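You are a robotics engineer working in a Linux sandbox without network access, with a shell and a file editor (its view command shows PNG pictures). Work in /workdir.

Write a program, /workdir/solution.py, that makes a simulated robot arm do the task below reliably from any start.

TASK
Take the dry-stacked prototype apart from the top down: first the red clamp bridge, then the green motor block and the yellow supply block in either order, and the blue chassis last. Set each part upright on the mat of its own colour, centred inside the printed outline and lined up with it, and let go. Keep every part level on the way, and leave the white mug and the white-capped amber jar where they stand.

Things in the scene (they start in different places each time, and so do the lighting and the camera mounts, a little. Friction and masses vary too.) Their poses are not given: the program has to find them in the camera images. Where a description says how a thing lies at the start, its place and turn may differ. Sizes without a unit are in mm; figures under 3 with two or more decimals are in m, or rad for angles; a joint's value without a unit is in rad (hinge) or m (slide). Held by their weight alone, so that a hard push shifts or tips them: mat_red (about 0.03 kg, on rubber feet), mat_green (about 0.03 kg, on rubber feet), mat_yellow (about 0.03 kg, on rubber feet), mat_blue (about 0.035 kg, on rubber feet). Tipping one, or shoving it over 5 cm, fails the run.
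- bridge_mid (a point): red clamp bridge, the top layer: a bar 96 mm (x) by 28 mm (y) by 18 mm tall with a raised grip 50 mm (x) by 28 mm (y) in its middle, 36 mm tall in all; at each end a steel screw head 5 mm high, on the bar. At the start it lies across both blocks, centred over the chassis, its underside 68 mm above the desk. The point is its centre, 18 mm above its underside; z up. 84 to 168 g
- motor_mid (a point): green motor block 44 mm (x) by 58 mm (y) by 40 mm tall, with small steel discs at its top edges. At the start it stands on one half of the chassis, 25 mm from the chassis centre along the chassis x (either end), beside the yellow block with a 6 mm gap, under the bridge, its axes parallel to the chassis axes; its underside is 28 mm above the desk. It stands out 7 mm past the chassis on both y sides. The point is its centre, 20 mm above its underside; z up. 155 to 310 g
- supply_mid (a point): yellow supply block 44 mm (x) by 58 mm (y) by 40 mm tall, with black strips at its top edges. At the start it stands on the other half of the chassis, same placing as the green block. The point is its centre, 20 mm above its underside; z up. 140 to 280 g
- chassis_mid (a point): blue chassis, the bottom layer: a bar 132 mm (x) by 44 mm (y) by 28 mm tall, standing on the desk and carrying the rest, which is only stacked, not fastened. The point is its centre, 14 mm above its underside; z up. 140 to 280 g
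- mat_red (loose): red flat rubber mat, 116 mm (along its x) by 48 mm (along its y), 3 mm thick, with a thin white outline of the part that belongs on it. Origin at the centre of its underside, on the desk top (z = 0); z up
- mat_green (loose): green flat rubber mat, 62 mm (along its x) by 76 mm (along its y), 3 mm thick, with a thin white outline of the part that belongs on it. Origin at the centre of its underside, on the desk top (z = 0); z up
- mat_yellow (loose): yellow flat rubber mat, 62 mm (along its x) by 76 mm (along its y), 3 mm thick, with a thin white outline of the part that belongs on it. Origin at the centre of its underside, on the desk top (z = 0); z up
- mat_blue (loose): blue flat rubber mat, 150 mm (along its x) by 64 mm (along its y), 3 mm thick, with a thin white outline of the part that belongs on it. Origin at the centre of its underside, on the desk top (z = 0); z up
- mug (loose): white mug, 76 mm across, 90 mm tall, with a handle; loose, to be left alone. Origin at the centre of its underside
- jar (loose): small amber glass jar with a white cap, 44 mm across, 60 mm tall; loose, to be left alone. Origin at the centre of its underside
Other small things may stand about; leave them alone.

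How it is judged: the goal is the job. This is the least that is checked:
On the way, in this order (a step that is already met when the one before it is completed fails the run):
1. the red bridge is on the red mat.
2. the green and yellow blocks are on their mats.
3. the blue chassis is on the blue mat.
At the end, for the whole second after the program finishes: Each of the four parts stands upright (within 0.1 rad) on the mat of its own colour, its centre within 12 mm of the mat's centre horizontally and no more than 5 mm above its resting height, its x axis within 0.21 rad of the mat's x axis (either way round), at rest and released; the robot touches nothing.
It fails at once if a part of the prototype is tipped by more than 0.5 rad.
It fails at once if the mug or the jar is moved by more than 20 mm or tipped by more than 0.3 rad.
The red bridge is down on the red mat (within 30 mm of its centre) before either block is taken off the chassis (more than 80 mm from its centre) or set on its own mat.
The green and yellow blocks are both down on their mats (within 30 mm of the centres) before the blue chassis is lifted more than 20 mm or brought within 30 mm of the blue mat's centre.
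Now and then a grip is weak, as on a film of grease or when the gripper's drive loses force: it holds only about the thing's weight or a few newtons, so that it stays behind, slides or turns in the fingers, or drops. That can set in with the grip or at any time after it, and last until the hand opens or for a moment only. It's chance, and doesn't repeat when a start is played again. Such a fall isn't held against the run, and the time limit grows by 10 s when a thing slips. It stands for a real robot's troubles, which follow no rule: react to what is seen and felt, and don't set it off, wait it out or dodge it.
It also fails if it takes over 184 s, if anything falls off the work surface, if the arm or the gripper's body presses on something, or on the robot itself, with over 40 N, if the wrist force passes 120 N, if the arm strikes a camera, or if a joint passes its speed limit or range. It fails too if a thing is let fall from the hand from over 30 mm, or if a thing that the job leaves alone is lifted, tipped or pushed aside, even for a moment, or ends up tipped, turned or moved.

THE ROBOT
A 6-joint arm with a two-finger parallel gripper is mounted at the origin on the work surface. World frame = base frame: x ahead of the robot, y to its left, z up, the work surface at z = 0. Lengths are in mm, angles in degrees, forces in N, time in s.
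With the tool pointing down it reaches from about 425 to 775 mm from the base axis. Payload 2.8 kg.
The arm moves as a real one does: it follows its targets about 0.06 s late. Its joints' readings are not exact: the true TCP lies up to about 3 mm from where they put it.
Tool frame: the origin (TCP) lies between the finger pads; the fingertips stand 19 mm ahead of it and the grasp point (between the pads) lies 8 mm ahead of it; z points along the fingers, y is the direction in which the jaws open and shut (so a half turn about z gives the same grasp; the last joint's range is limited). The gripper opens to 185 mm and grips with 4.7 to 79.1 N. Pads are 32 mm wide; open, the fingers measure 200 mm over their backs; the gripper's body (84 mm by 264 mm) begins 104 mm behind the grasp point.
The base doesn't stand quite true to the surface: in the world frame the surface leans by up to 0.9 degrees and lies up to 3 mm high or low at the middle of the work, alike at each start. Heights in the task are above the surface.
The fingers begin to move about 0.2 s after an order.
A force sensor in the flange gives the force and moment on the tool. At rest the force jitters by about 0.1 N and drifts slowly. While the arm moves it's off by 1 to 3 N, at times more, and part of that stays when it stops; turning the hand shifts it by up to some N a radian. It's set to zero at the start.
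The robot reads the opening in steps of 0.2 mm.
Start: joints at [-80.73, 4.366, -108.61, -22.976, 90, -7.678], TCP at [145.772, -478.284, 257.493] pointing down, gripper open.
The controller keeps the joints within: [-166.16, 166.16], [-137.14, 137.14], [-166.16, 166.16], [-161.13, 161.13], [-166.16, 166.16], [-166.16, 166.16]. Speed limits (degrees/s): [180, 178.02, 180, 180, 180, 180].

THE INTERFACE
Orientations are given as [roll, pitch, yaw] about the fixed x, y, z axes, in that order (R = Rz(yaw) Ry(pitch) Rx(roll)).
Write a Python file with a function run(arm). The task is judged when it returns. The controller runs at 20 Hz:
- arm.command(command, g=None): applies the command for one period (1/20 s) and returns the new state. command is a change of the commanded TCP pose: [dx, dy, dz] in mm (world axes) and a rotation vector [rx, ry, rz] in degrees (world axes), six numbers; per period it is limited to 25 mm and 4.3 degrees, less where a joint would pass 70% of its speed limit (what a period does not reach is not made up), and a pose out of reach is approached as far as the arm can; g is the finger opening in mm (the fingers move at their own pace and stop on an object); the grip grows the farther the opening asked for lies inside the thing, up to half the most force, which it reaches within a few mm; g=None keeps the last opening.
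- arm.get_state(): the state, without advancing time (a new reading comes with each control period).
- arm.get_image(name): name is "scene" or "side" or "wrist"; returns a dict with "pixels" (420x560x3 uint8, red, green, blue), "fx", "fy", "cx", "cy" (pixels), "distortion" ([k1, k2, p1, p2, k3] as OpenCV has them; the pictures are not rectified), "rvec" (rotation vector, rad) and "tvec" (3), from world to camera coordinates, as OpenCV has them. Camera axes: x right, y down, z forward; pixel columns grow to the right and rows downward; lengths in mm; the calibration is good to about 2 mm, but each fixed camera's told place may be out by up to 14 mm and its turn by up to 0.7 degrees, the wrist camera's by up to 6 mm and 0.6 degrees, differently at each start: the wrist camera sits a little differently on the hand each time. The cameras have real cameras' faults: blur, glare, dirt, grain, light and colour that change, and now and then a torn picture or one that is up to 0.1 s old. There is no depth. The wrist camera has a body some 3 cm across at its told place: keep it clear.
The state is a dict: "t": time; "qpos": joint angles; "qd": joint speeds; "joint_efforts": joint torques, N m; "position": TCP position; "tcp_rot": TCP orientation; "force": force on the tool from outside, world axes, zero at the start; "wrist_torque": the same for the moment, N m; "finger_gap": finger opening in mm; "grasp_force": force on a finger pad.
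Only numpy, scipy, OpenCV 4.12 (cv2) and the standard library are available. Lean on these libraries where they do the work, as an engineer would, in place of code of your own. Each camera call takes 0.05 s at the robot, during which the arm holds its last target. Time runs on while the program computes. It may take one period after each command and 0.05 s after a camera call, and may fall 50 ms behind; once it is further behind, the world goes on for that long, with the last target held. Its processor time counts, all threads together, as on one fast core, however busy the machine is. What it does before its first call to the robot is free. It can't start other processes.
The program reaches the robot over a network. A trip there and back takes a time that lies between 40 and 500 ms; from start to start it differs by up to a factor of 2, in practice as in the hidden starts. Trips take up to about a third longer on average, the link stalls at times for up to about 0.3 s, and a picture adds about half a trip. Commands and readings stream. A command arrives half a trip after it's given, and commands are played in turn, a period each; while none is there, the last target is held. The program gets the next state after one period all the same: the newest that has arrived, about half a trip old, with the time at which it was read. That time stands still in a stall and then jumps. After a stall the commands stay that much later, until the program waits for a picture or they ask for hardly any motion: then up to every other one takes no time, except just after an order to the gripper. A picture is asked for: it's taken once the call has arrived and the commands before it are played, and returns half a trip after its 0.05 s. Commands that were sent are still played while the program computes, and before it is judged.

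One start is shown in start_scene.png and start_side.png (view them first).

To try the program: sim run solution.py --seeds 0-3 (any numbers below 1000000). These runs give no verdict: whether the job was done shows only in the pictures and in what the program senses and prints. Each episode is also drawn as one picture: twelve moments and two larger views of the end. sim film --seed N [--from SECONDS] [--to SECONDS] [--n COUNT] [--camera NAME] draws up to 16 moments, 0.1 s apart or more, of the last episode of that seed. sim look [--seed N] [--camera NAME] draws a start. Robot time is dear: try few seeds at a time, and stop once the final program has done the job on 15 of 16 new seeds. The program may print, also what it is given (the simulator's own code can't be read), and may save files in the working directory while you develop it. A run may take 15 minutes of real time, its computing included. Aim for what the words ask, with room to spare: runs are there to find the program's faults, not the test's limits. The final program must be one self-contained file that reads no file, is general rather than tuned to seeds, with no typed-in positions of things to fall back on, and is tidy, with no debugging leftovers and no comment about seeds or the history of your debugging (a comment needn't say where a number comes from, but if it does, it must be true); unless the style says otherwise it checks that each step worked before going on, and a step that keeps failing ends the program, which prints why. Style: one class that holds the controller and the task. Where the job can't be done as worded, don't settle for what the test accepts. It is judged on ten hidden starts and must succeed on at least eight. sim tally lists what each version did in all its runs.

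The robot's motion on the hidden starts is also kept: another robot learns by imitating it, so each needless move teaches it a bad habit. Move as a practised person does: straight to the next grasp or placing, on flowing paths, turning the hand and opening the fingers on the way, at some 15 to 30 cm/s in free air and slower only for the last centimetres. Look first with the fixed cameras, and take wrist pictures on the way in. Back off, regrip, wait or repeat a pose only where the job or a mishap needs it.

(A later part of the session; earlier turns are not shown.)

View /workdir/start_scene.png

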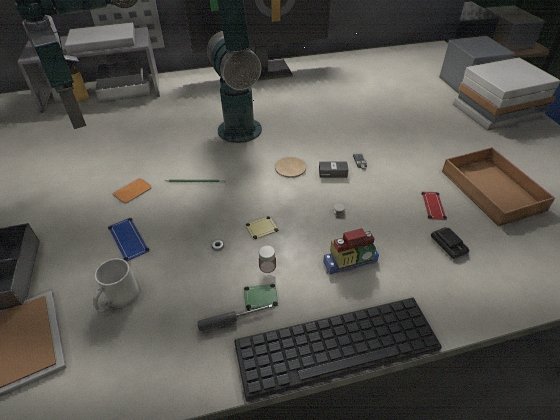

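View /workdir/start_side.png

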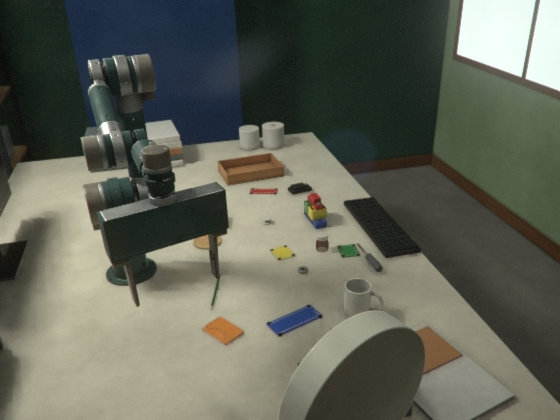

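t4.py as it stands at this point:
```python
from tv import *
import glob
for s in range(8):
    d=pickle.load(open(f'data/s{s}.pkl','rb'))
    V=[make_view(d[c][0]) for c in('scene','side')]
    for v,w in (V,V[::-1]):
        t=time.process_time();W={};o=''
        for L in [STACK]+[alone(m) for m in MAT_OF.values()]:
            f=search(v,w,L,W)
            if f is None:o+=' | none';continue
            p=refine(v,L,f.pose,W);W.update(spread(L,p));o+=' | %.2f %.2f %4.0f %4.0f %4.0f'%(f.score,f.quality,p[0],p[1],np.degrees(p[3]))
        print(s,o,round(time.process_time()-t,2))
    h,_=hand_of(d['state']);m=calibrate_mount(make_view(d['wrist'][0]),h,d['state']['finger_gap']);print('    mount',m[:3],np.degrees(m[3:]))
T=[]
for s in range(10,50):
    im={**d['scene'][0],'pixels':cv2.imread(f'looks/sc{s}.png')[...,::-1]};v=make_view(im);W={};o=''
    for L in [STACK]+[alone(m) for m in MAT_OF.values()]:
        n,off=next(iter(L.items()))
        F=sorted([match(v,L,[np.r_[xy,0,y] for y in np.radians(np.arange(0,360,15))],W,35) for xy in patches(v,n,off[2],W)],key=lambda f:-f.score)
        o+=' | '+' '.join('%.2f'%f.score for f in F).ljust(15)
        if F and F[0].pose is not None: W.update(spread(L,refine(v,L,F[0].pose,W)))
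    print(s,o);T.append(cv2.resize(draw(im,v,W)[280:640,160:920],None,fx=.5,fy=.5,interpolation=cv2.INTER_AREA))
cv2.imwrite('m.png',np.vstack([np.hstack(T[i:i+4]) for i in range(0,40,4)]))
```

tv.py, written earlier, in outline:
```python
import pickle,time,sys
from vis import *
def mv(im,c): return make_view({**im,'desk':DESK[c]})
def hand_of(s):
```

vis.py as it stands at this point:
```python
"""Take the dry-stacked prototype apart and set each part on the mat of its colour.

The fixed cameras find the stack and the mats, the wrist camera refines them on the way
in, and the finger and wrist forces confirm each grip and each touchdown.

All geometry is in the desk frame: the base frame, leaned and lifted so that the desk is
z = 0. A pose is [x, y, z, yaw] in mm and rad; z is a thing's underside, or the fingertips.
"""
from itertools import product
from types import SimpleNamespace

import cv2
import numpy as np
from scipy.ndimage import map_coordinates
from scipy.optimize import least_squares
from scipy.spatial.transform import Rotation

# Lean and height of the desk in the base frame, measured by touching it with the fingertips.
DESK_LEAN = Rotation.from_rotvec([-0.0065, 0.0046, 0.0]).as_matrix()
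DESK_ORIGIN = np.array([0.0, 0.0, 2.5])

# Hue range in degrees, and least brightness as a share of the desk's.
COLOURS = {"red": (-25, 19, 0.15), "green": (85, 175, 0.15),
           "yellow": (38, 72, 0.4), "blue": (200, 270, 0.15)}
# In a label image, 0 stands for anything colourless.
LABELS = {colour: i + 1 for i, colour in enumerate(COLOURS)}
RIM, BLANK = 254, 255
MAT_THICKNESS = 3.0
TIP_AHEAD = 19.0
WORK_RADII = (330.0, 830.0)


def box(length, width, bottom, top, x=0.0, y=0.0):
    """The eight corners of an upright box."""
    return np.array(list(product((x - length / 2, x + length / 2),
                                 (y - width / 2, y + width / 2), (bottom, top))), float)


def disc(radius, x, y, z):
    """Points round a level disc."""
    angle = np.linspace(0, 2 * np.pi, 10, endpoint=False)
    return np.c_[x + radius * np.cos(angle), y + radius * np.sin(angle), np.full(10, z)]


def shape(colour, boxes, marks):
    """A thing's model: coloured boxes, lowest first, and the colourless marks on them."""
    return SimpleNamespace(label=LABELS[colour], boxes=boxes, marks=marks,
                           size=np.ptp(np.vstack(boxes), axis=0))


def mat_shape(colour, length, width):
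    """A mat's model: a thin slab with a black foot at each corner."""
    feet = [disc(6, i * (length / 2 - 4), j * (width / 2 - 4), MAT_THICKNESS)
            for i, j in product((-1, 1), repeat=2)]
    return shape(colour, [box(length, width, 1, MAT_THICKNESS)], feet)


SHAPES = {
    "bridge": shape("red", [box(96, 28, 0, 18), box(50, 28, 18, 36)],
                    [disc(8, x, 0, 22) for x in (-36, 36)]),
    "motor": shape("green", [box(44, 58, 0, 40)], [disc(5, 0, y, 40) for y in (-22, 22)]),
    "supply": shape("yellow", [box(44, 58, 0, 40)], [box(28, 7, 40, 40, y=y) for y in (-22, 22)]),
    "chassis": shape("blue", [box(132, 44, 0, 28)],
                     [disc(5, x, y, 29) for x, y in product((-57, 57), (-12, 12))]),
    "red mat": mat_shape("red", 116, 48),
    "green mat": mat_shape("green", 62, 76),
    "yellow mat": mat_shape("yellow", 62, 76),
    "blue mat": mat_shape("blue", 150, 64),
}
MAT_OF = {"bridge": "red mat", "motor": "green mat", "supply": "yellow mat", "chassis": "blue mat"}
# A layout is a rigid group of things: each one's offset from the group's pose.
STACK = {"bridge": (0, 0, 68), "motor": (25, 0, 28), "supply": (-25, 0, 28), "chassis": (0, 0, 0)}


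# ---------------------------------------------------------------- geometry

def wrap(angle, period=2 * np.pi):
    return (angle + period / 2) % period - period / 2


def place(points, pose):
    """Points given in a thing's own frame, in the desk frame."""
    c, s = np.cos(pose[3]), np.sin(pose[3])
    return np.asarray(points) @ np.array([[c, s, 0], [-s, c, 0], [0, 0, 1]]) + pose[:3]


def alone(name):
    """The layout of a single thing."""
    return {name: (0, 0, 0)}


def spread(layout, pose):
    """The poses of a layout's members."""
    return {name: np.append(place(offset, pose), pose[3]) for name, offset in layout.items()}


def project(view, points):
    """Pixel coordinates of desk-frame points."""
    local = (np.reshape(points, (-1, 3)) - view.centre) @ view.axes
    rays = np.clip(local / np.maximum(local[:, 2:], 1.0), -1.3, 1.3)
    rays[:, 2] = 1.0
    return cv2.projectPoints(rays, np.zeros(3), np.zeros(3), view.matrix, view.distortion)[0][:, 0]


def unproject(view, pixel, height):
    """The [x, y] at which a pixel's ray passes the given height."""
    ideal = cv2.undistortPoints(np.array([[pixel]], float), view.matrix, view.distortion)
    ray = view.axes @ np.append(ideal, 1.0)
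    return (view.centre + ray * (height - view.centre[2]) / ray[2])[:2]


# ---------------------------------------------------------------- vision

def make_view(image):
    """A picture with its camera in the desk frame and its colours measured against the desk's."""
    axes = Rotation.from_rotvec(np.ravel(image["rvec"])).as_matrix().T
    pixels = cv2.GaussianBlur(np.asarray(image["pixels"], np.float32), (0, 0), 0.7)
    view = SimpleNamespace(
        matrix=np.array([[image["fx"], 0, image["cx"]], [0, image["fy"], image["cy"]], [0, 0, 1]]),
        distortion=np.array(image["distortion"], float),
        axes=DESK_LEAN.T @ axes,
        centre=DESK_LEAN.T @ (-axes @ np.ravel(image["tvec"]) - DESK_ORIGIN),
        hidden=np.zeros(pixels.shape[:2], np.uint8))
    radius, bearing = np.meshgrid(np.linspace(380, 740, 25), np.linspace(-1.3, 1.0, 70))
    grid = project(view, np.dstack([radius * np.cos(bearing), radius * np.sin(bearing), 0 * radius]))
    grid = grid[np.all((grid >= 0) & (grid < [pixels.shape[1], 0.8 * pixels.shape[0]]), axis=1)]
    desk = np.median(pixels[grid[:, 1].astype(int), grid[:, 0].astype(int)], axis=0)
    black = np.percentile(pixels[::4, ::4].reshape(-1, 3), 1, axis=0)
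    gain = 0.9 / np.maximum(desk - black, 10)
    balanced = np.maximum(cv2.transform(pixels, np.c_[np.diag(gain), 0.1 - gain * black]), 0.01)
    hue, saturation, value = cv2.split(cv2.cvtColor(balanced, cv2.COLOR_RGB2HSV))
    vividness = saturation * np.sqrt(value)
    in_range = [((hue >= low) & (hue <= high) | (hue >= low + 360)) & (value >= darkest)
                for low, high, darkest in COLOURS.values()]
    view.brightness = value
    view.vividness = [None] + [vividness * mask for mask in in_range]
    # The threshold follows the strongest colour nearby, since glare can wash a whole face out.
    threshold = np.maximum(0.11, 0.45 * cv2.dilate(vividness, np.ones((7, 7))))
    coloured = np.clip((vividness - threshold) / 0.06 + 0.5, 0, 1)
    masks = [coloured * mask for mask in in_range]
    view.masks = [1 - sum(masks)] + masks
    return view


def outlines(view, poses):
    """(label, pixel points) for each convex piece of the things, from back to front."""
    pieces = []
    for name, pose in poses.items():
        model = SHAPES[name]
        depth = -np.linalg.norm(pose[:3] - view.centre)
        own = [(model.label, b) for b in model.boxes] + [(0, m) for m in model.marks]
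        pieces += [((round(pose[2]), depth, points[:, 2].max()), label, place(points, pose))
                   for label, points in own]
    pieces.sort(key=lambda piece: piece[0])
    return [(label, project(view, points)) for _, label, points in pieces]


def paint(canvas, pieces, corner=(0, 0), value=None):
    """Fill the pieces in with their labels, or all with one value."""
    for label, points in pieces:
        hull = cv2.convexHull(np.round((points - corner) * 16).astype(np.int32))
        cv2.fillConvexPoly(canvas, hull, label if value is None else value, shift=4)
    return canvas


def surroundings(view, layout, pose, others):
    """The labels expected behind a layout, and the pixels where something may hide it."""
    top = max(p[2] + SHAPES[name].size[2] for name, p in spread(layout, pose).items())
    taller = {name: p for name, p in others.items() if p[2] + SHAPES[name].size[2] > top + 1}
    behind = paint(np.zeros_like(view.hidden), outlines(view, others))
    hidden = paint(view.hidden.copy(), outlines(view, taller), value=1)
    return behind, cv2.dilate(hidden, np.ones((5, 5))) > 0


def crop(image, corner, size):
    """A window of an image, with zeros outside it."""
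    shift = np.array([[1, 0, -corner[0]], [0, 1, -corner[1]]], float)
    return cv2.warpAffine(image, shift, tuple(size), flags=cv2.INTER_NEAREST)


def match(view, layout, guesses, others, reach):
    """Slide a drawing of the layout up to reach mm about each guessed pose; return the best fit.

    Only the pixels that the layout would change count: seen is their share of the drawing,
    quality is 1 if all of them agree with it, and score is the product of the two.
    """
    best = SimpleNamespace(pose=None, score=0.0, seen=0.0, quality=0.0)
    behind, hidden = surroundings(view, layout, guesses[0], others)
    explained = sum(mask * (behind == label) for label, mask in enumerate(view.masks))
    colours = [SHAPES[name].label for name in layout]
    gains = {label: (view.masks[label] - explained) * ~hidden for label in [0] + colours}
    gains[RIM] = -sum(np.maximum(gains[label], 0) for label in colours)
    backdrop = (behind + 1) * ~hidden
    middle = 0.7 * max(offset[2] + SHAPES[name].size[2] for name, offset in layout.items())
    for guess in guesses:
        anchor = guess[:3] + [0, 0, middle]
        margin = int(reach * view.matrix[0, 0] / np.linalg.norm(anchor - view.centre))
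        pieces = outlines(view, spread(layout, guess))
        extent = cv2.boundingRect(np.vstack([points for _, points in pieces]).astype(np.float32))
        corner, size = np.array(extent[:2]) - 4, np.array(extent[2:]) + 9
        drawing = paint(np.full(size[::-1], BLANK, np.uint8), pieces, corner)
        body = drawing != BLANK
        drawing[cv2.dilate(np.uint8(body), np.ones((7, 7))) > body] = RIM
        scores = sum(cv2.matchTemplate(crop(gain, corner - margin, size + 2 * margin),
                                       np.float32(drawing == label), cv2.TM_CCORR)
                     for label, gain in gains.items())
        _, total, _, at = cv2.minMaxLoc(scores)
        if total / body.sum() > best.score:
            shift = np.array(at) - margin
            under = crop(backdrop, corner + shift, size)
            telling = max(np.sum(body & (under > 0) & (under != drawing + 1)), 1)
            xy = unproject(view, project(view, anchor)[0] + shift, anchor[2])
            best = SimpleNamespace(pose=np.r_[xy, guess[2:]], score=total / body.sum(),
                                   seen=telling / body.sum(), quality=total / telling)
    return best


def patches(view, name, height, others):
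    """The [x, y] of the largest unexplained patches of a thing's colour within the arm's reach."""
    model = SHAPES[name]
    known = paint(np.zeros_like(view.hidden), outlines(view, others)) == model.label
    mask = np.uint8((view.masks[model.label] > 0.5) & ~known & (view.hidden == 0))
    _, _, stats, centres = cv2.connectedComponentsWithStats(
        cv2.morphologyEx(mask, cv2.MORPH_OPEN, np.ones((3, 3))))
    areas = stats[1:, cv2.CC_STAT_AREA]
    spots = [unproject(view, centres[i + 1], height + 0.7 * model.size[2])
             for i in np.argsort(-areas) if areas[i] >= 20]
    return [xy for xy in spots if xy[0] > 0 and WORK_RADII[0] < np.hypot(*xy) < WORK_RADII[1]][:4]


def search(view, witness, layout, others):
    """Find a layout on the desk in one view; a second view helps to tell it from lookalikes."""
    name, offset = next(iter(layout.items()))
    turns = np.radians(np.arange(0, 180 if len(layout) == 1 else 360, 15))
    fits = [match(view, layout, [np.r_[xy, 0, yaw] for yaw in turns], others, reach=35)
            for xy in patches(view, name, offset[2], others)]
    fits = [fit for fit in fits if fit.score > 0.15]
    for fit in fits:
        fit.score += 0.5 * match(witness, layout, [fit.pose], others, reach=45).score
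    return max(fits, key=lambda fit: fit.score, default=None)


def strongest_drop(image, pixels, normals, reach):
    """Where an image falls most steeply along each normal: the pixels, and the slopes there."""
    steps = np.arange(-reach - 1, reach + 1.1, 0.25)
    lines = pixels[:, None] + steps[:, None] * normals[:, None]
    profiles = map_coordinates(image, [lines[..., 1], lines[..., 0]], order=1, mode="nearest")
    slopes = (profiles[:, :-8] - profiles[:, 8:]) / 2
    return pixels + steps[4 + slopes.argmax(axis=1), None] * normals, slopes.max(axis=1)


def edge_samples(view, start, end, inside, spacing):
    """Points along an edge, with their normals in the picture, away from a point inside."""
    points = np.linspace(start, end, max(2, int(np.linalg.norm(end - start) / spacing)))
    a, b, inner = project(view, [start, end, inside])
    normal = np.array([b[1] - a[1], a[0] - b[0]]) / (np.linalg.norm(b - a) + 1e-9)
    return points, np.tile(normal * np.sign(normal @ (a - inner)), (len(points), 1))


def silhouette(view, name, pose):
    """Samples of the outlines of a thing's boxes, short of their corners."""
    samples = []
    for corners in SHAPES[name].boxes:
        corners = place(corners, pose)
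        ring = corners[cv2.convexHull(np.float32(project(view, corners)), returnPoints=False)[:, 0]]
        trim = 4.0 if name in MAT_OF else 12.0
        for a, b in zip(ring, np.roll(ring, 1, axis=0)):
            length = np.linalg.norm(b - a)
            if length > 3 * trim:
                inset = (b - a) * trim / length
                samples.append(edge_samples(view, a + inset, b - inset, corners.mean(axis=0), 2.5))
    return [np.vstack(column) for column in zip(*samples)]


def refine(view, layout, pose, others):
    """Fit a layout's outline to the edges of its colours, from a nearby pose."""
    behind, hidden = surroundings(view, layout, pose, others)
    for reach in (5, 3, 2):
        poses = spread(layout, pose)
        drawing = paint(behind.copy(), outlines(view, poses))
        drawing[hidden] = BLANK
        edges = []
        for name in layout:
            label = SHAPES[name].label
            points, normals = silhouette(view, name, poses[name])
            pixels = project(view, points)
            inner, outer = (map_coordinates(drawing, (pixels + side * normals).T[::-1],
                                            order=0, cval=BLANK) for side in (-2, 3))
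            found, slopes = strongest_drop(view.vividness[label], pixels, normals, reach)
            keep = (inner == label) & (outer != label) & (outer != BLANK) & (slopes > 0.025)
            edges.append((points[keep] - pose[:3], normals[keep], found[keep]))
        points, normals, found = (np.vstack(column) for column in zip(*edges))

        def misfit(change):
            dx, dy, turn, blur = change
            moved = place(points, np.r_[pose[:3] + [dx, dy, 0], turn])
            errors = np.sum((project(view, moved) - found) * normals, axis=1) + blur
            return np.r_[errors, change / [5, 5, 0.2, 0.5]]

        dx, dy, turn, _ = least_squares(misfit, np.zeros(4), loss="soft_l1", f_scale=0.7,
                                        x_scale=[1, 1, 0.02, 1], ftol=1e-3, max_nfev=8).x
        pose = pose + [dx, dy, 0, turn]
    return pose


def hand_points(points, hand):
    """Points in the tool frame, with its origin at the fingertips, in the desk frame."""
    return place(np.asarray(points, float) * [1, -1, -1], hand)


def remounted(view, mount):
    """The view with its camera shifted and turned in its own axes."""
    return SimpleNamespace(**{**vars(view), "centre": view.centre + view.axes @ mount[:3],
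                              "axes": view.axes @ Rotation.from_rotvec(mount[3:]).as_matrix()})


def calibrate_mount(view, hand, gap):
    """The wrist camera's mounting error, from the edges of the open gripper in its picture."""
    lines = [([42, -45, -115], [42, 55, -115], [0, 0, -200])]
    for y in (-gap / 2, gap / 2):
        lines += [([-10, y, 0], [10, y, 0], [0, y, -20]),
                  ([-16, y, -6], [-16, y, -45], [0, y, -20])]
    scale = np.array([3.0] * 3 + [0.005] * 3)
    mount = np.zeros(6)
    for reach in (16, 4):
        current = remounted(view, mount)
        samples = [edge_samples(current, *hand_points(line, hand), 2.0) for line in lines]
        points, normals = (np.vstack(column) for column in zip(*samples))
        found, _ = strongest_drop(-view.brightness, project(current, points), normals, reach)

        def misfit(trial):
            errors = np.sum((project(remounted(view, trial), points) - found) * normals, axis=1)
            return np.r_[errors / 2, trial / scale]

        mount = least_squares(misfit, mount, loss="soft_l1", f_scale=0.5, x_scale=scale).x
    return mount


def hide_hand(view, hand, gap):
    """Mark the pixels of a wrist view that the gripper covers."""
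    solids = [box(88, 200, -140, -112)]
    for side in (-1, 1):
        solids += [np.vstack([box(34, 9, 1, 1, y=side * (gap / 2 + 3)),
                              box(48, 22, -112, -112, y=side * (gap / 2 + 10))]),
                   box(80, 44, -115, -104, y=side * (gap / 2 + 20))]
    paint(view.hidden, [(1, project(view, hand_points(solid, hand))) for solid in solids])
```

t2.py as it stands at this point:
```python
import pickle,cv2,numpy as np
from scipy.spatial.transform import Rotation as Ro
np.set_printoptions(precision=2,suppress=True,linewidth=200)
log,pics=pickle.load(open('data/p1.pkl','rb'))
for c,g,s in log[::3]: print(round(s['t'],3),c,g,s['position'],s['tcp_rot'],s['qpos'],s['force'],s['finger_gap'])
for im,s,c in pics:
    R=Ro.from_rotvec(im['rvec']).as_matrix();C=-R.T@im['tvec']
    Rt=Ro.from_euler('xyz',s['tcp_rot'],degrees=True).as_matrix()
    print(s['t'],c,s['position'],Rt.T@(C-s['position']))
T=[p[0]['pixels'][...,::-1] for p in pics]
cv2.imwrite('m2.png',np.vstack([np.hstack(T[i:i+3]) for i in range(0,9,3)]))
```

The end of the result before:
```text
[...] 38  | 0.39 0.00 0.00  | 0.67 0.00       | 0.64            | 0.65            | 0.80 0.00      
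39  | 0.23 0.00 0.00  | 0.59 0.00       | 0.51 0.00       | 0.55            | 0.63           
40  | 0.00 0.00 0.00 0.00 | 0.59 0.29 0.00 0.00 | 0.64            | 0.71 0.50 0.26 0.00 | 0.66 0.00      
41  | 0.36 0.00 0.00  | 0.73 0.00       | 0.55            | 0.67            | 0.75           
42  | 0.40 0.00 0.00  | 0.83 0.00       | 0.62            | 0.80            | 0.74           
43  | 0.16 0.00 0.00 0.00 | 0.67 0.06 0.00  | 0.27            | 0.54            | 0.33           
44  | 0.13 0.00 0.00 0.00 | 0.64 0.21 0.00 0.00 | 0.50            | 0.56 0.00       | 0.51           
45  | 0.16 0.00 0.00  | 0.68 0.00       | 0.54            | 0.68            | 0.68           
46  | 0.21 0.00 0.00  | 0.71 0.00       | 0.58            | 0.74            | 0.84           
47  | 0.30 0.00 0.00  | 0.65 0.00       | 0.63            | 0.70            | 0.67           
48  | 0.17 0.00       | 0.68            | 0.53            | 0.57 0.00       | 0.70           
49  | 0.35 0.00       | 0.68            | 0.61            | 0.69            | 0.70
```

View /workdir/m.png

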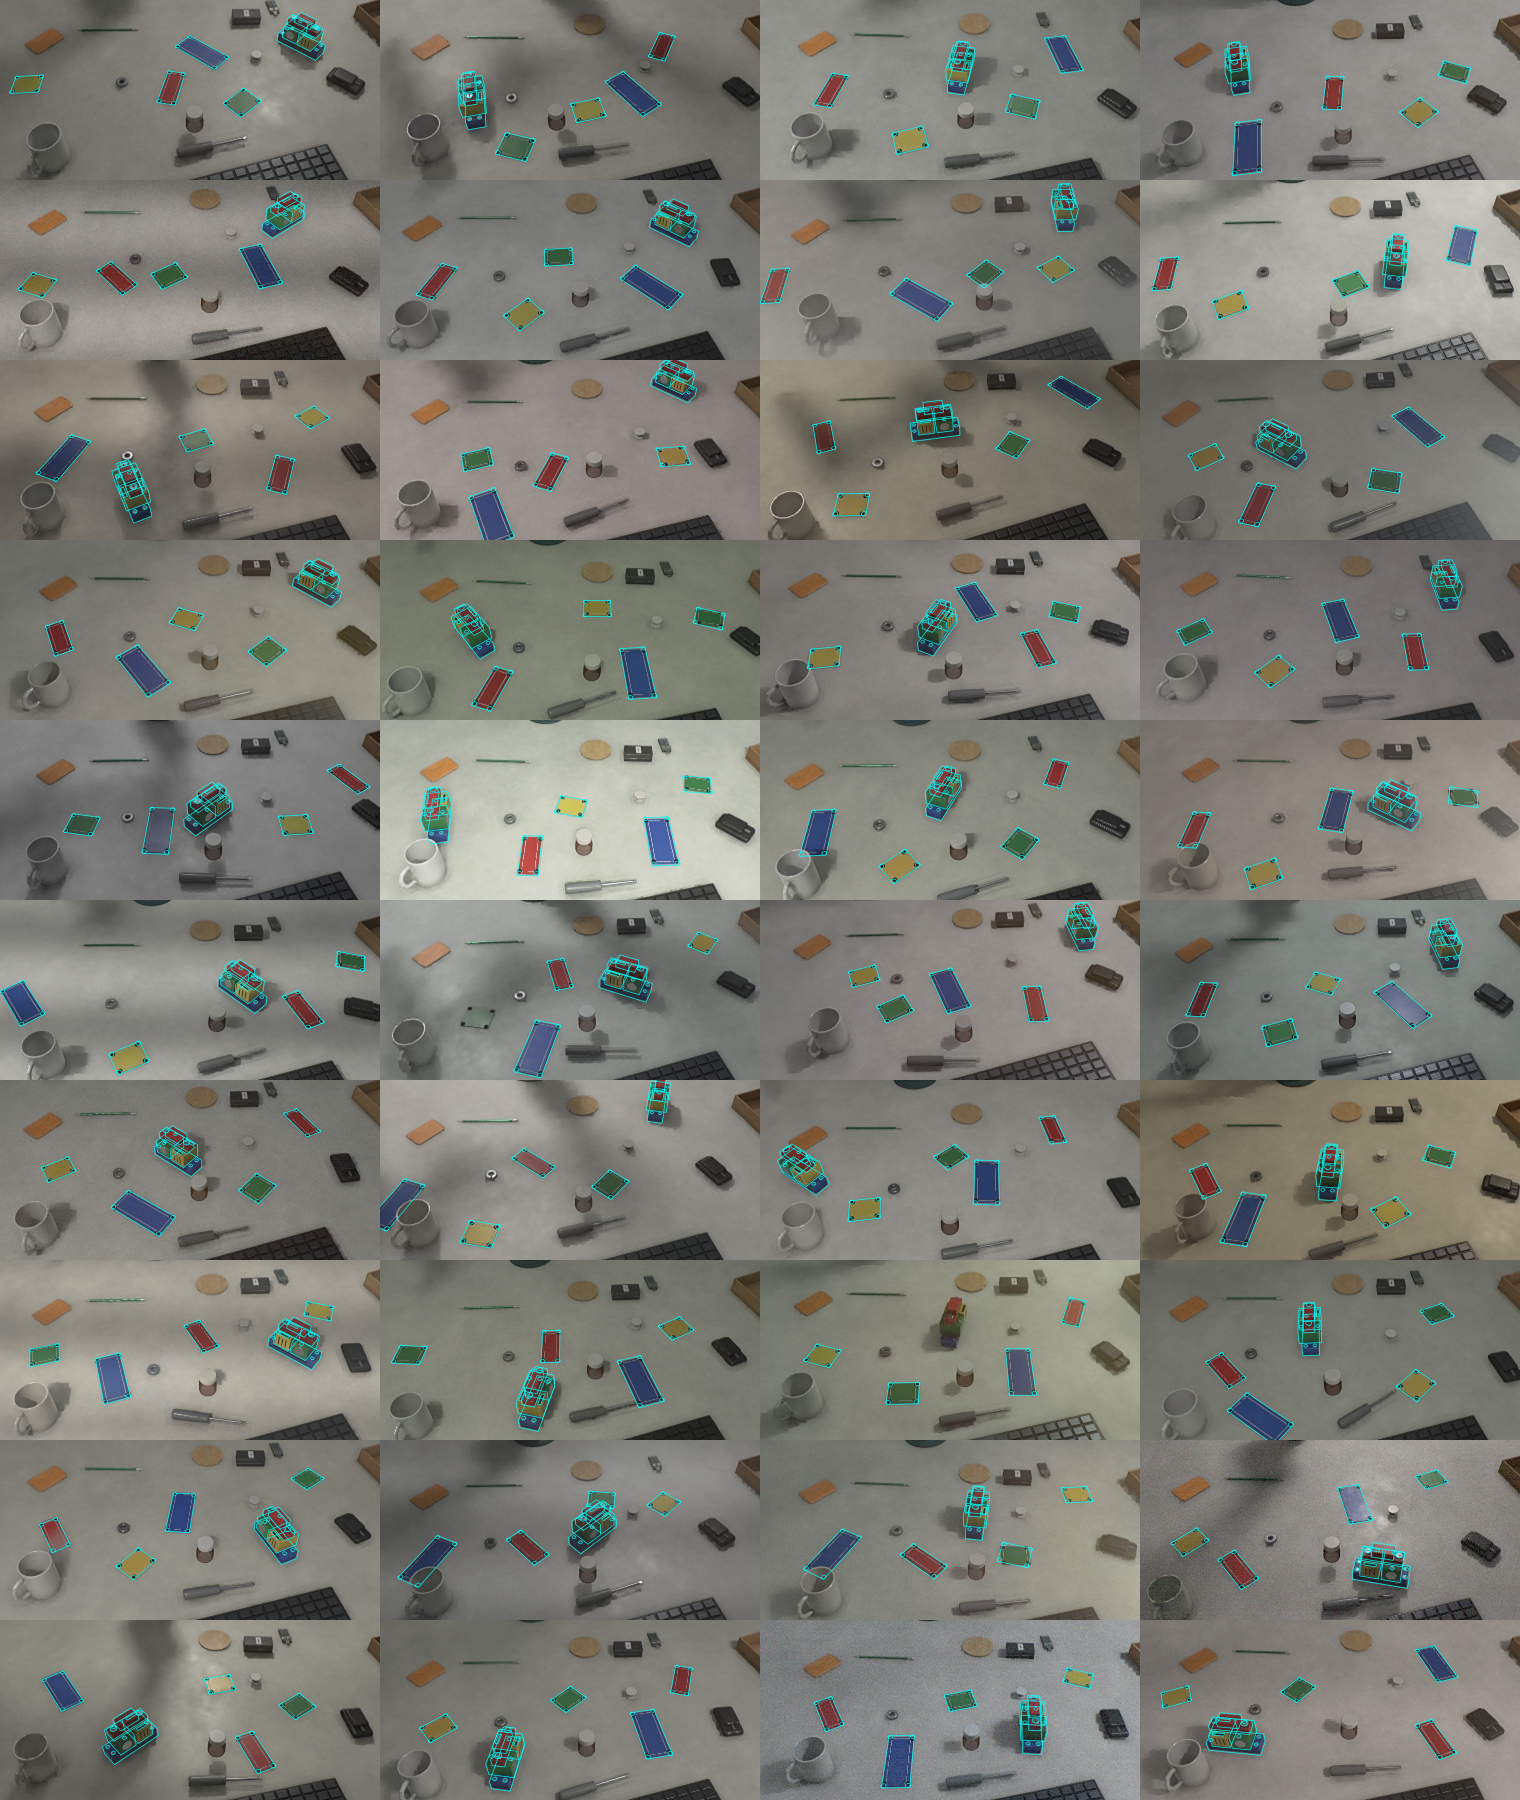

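```bash
cd /workdir; export OMP_NUM_THREADS=1 OPENBLAS_NUM_THREADS=1; python3 - <<'E'
s=open('vis.py').read()
s=s.replace('''    in_range = [((hue >= low) & (hue <= high) | (hue >= low + 360)) & (value >= darkest)
                for low, high, darkest in COLOURS.values()]
''','''    in_range = [((hue >= low) & (hue <= high) | (hue >= low + 360)) * np.clip(value / dark - 1, 0, 1)
                for low, high, dark in COLOURS.values()]
''')
s=s.replace('''COLOURS = {"red": (-25, 19, 0.15), "green": (85, 175, 0.15),
           "yellow": (38, 72, 0.4), "blue": (200, 270, 0.15)}''','''COLOURS = {"red": (-25, 20, 0.1), "green": (78, 175, 0.1),
           "yellow": (38, 70, 0.37), "blue": (200, 285, 0.1)}''')
s=s.replace('''    gains = {label: (view.masks[label] - explained) * ~hidden for label in [0] + colours}
    gains[RIM] = -sum(np.maximum(gains[label], 0) for label in colours)
''','''    gains = {label: (view.masks[label] - explained) * ~hidden for label in [0] + colours}
    # Over bare desk a missing colour is weak evidence: glare, shade or clutter may be the cause.
    bare = (behind == 0) & ~hidden
    for label in colours:
        gains[label] = np.where(bare, 1.4 * view.masks[label] - 0.4, gains[label])
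    gains[RIM] = -sum(np.maximum(gains[label], 0) for label in colours)
''')
s=s.replace('np.maximum(0.11, 0.45 * cv2.dilate(vividness, np.ones((7, 7))))','np.maximum(0.09, 0.45 * cv2.dilate(vividness, np.ones((7, 7))))')
s=s.replace('for reach in (16, 4):','for reach in (40, 8, 3):')
open('vis.py','w').write(s)
E
python3 t4.py | cut -c1-170
cat > t5.py <<'E'
from tv import *
d=pickle.load(open('data/s0.pkl','rb'));h,_=hand_of(d['state']);m=calibrate_mount(make_view(d['wrist'][0]),h,d['state']['finger_gap'])
log,pics=pickle.load(open('data/p1.pkl','rb'));T=[]
W={**spread(STACK,np.r_[423,49,0,4.4]),'red mat':np.r_[633,217,0,2.46],'green mat':np.r_[658,-42,0,.3]}
for im,s,c in pics[2:]:
    t=time.process_time();v=remounted(make_view(im),m);hide_hand(v,hand_of(s)[0],s['finger_gap']);P={};o='%.3f'%(time.process_time()-t)
    for L,p in [(STACK,W['chassis']),(alone('red mat'),W['red mat']),(alone('green mat'),W['green mat'])]:
        O={k:x for k,x in W.items() if k not in L}
        f=match(v,L,[p],O,30)
        if f.pose is None: continue
        p=refine(v,L,f.pose,O);P.update(spread(L,p));o+=' | %.2f %.2f %4.1f %4.1f %4.1f'%(f.seen,f.quality,p[0],p[1],np.degrees(p[3]))
    print(o,time.process_time()-t);T.append(draw(im,v,P,1.5))
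cv2.imwrite('m2.png',np.vstack([np.hstack([T[0],T[2]]),np.hstack(T[4:6])]))
E
python3 t5.py
```

View /workdir/m2.png

```text
0  | 0.71 0.55  423   49  252 | 1.07 0.87  633  217  141 | 1.05 0.91  658  -42   18 | 0.81 0.68  549 -410  128 | 1.15 0.91  568  393  154 1.15
0  | 0.66 0.44  437   47  253 | 0.96 0.68  638  203  140 | 0.88 0.62  662  -52   18 | 0.73 0.53  557 -398  113 | 1.02 0.67  577  380  152 1.0
    mount [-2.33  2.54  2.27] [1.6  0.03 0.53]
1  | 0.66 0.45  640  182  341 | 1.10 0.83  476 -336   36 | 1.04 0.83  655 -193   -7 | 1.08 0.87  470   -7    4 | 1.09 0.84  462  351   -3 1.14
1  | 0.69 0.51  629  155  340 | 1.08 0.80  460 -358   35 | 0.96 0.69  639 -219  173 | 1.03 0.82  456  -30  181 | 0.91 0.63  451  326  176 0.93
    mount [2.76 3.32 1.23] [1.55 0.08 0.41]
2  | 0.61 0.50  402 -311  143 | 1.01 0.83  399  304  147 | 1.02 0.85  611  193  145 | 1.13 0.86  558 -266  151 | 1.14 0.83  503  -10   11 1.07
2  | 0.51 0.30  408 -310  144 | 0.91 0.72  415  314  149 | 0.96 0.71  627  210  141 | 1.13 0.90  569 -261  152 | 1.16 0.86  515   -0   12 0.86
    mount [-1.63  3.49 -1.24] [ 1.96 -0.19 -0.01]
3  | 0.62 0.46  448  351  164 | 1.10 0.83  658 -189    7 | 1.10 0.83  448 -372  153 | 1.07 0.85  473    5    1 | 1.05 0.78  643  171   37 0.91
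3  | 0.60 0.39  444  318  166 | 1.08 0.81  653 -213    6 | 1.06 0.82  443 -391  152 | 1.00 0.78  468  -23    3 | 0.99 0.69  638  140   36 0.98
    mount [-1.13  0.28  4.87] [0.03 0.04 0.28]
4  | 0.44 0.39  479   24  189 | 1.04 0.87  446  359  147 | 0.97 0.82  621  188  155 | 1.15 0.93  644 -168   -1 | 1.06 0.75  465 -363  170 1.0
4  | 0.35 0.18  488   21  192 | 0.89 0.66  454  356  145 | 0.81 0.59  624  185   26 | 1.11 0.82  647 -173   -3 | 1.07 0.78  470 -363  169 1.21
    mount [-1.24 -1.74 -1.09] [-1.25  0.01  0.41]
5  | 0.79 0.60  616 -151  326 | 1.10 0.87  468   -8  164 | 0.92 0.78  435  347  140 | 1.14 0.88  474 -353  160 | 1.09 0.89  635  187   28 0.65
5  | 0.77 0.53  615 -127  322 | 1.11 0.81  466   19  163 | 0.83 0.69  431  383   58 | 1.12 0.86  472 -332  160 | 1.00 0.63  635  218   27 1.1
    mount [-3.01 -2.41  2.3 ] [-2.21  0.   -0.23]
6  | 0.50 0.47  535 -398  340 | 1.05 0.85  439  -57  171 | 0.96 0.79  451  337  167 | 1.06 0.88  656  203   29 | 0.91 0.83  557 -270   23 0.94
6  | none | 0.97 0.72  445  -43  -10 | 0.89 0.70  463  351  164 | 0.98 0.77  668  216   29 | none 0.91
    mount [-3.13  1.96  5.64] [0.86 0.06 0.25]
7  | 0.64 0.66  364  411   59 | 1.09 0.85  528 -221  158 | 1.09 0.89  600  -76   25 | 1.07 0.90  529  242  161 | 1.15 0.88  417   43    4 0.78
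7  | none | 1.09 0.81  527 -220  158 | 1.07 0.80  597  -74   29 | 0.89 0.73  524  241   59 | 1.06 0.71  413   42    5 0.79
    mount [-0.38 -2.22  3.63] [-0.48  0.09  0.25]
10  | 0.38 0.11 0.00 0.00 | 0.82 0.00 0.00 0.00 | 0.77            | 0.81            | 0.83 0.00 0.00 0.00
11  | 0.35 0.11 0.03 0.00 | 0.72 0.00       | 0.74            | 0.74            | 0.79           
12  | 0.38 0.02 0.00  | 0.76 0.00       | 0.72            | 0.75            | 0.71           
13  | 0.43 0.03 0.00 0.00 | 0.68 0.00 0.00  | 0.61            | 0.67            | 0.73           
14  | 0.48 0.07 0.00  | 0.76 0.00       | 0.74            | 0.76            | 0.78           
15  | 0.48 0.00 0.00  | 0.74 0.00       | 0.67            | 0.77            | 0.77           
16  | 0.38 0.02 0.00  | 0.75 0.00       | 0.66            | 0.74            | 0.75           
17  | 0.45 0.01 0.00 0.00 | 0.74 0.17 0.03 0.00 | 0.67            | 0.70            | 0.69           
18  | 0.26 0.06 0.00  | 0.72 0.00       | 0.72            | 0.70            | 0.80 0.19 0.16 0.00
19  | 0.43 0.05 0.00 0.00 | 0.67 0.19 0.00  | 0.65            | 0.64            | 0.74           
20  | 0.39 0.04 0.00 0.00 | 0.77 0.02 0.02 0.00 | 0.65            | 0.74 0.00       | 0.68           
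21  | 0.39 0.10 0.00 0.00 | 0.78 0.46 0.00  | 0.72            | 0.75            | 0.77 0.46 0.36 0.30
22  | 0.31 0.04       | 0.71            | 0.69            | 0.74 0.00 0.00  | 0.75           
23  | 0.50 0.06 0.00  | 0.72 0.00       | 0.60            | 0.65            | 0.75           
24  | 0.55 0.06 0.00 0.00 | 0.72 0.00       | 0.63            | 0.76            | 0.72 0.11 0.09 0.08
25  | 0.50 0.08 0.00  | 0.70 0.00       | 0.70            | 0.74 0.21       | 0.76           
26  | 0.40 0.00 0.00  | 0.68 0.00       | 0.69            | 0.70            | 0.77           
27  | 0.43 0.09 0.00  | 0.72 0.00       | 0.54            | 0.68            | 0.73           
28  | 0.43 0.02 0.00  | 0.70 0.00       | 0.70 0.00       | 0.75            | 0.77           
29  | 0.36 0.00 0.00  | 0.64 0.00       | 0.59            | 0.71            | 0.72           
30  | 0.49 0.01 0.00  | 0.69 0.00       | 0.54 0.00       | 0.75            | 0.77           
31  | 0.41 0.05 0.00 0.00 | 0.73 0.00 0.00  | 0.46 0.00       | 0.68            | 0.81           
32  | 0.38 0.08 0.00 0.00 | 0.77 0.00 0.00 0.00 | 0.72            | 0.71            | 0.77           
33  | 0.37 0.01 0.00  | 0.70 0.00       | 0.71            | 0.72            | 0.78 0.22 0.21 0.19
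34  | 0.52 0.00 0.00  | 0.75 0.06       | 0.74            | 0.78            | 0.77           
35  | 0.34 0.18 0.03 0.00 | 0.75 0.06 0.00 0.00 | 0.65            | 0.74            | 0.63           
36  | 0.53 0.00 0.00  | 0.63 0.00       | 0.58            | 0.69            | 0.72           
37  | 0.36 0.03 0.00  | 0.72 0.02       | 0.57            | 0.69            | 0.76 0.00      
38  | 0.53 0.04 0.00  | 0.74 0.00       | 0.71            | 0.70            | 0.84 0.04 0.00 0.00
39  | 0.42 0.00 0.00 0.00 | 0.68 0.06 0.05 0.00 | 0.62 0.00       | 0.63            | 0.72           
40  | 0.23 0.00 0.00 0.00 | 0.69 0.06 0.00 0.00 | 0.72            | 0.74 0.33 0.14 0.12 | 0.74           
41  | 0.50 0.18 0.00  | 0.77 0.00       | 0.64            | 0.72            | 0.80           
42  | 0.51 0.06 0.00  | 0.83 0.00       | 0.69            | 0.82            | 0.79 0.11 0.08 0.00
43  | 0.32 0.05 0.00 0.00 | 0.74 0.00       | 0.31 0.00       | 0.66            | 0.51           
44  | 0.31 0.06 0.00 0.00 | 0.72 0.39 0.00 0.00 | 0.61            | 0.64 0.47 0.03 0.00 | 0.64 0.02      
45  | 0.31 0.10 0.00  | 0.74 0.00       | 0.63            | 0.72            | 0.77           
46  | 0.35 0.10 0.00  | 0.76 0.10       | 0.66            | 0.77            | 0.87           
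47  | 0.47 0.02 0.00 0.00 | 0.72 0.00 0.00  | 0.70 0.00       | 0.74            | 0.74           
48  | 0.35 0.04       | 0.75            | 0.63            | 0.64 0.22       | 0.77 0.00 0.00 0.00
49  | 0.48 0.05       | 0.74            | 0.69            | 0.74            | 0.77           
0.012 | 0.49 0.65 447.8 46.2 251.4 | 0.22 0.97 652.5 212.3 141.1 | 0.38 0.92 675.0 -42.1 20.1 0.10004853400000002
0.013 | 0.51 0.65 447.7 46.5 251.3 | 0.25 0.93 652.2 212.5 140.9 | 0.43 0.92 673.2 -36.3 19.1 0.10352162300000001
0.011 | 0.38 0.66 446.6 45.5 251.2 | 0.04 0.68 651.5 212.0 140.3 | 0.16 0.90 673.2 -37.1 17.6 0.10314631500000004
0.011 | 0.39 0.65 447.3 44.3 251.2 | 0.04 0.64 652.2 212.4 139.4 | 0.14 0.90 673.8 -39.2 18.5 0.1286311120000001
0.011 | 0.42 0.68 447.2 45.4 250.5 | 0.01 0.76 652.1 213.3 139.1 | 0.08 0.88 668.1 -41.6 21.3 0.10082642399999986
Traceback (most recent call last):
  File "/workdir/t5.py", line 11, in <module>
    p=refine(v,L,f.pose,O);P.update(spread(L,p));o+=' | %.2f %.2f %4.1f %4.1f %4.1f'%(f.seen,f.quality,p[0],p[1],np.degrees(p[3]))
  File "/workdir/vis.py", line 304, in refine
    dx, dy, turn, _ = least_squares(misfit, np.zeros(4), loss="soft_l1", f_scale=0.7,
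                      ~~~~~~~~~~~~~^^^^^^^^^^^^^^^^^^^^^^^^^^^^^^^^^^^^^^^^^^^^^^^^^^
  File "/workdir/vis.py", line 301, in misfit
    errors = np.sum((project(view, moved) - found) * normals, axis=1) + blur
                     ~~~~~~~^^^^^^^^^^^^^
  File "/workdir/vis.py", line 102, in project
    return cv2.projectPoints(rays, np.zeros(3), np.zeros(3), view.matrix, view.distortion)[0][:, 0]
           ~~~~~~~~~~~~~~~~~~~~~~~~~~~~~~~~~~~~~~~~~~~~~~~~~~~~~~~~~~~~~~~~~~~~~~~~~~~~~~~~~~^^^^^^
TypeError: 'NoneType' object is not subscriptable
```

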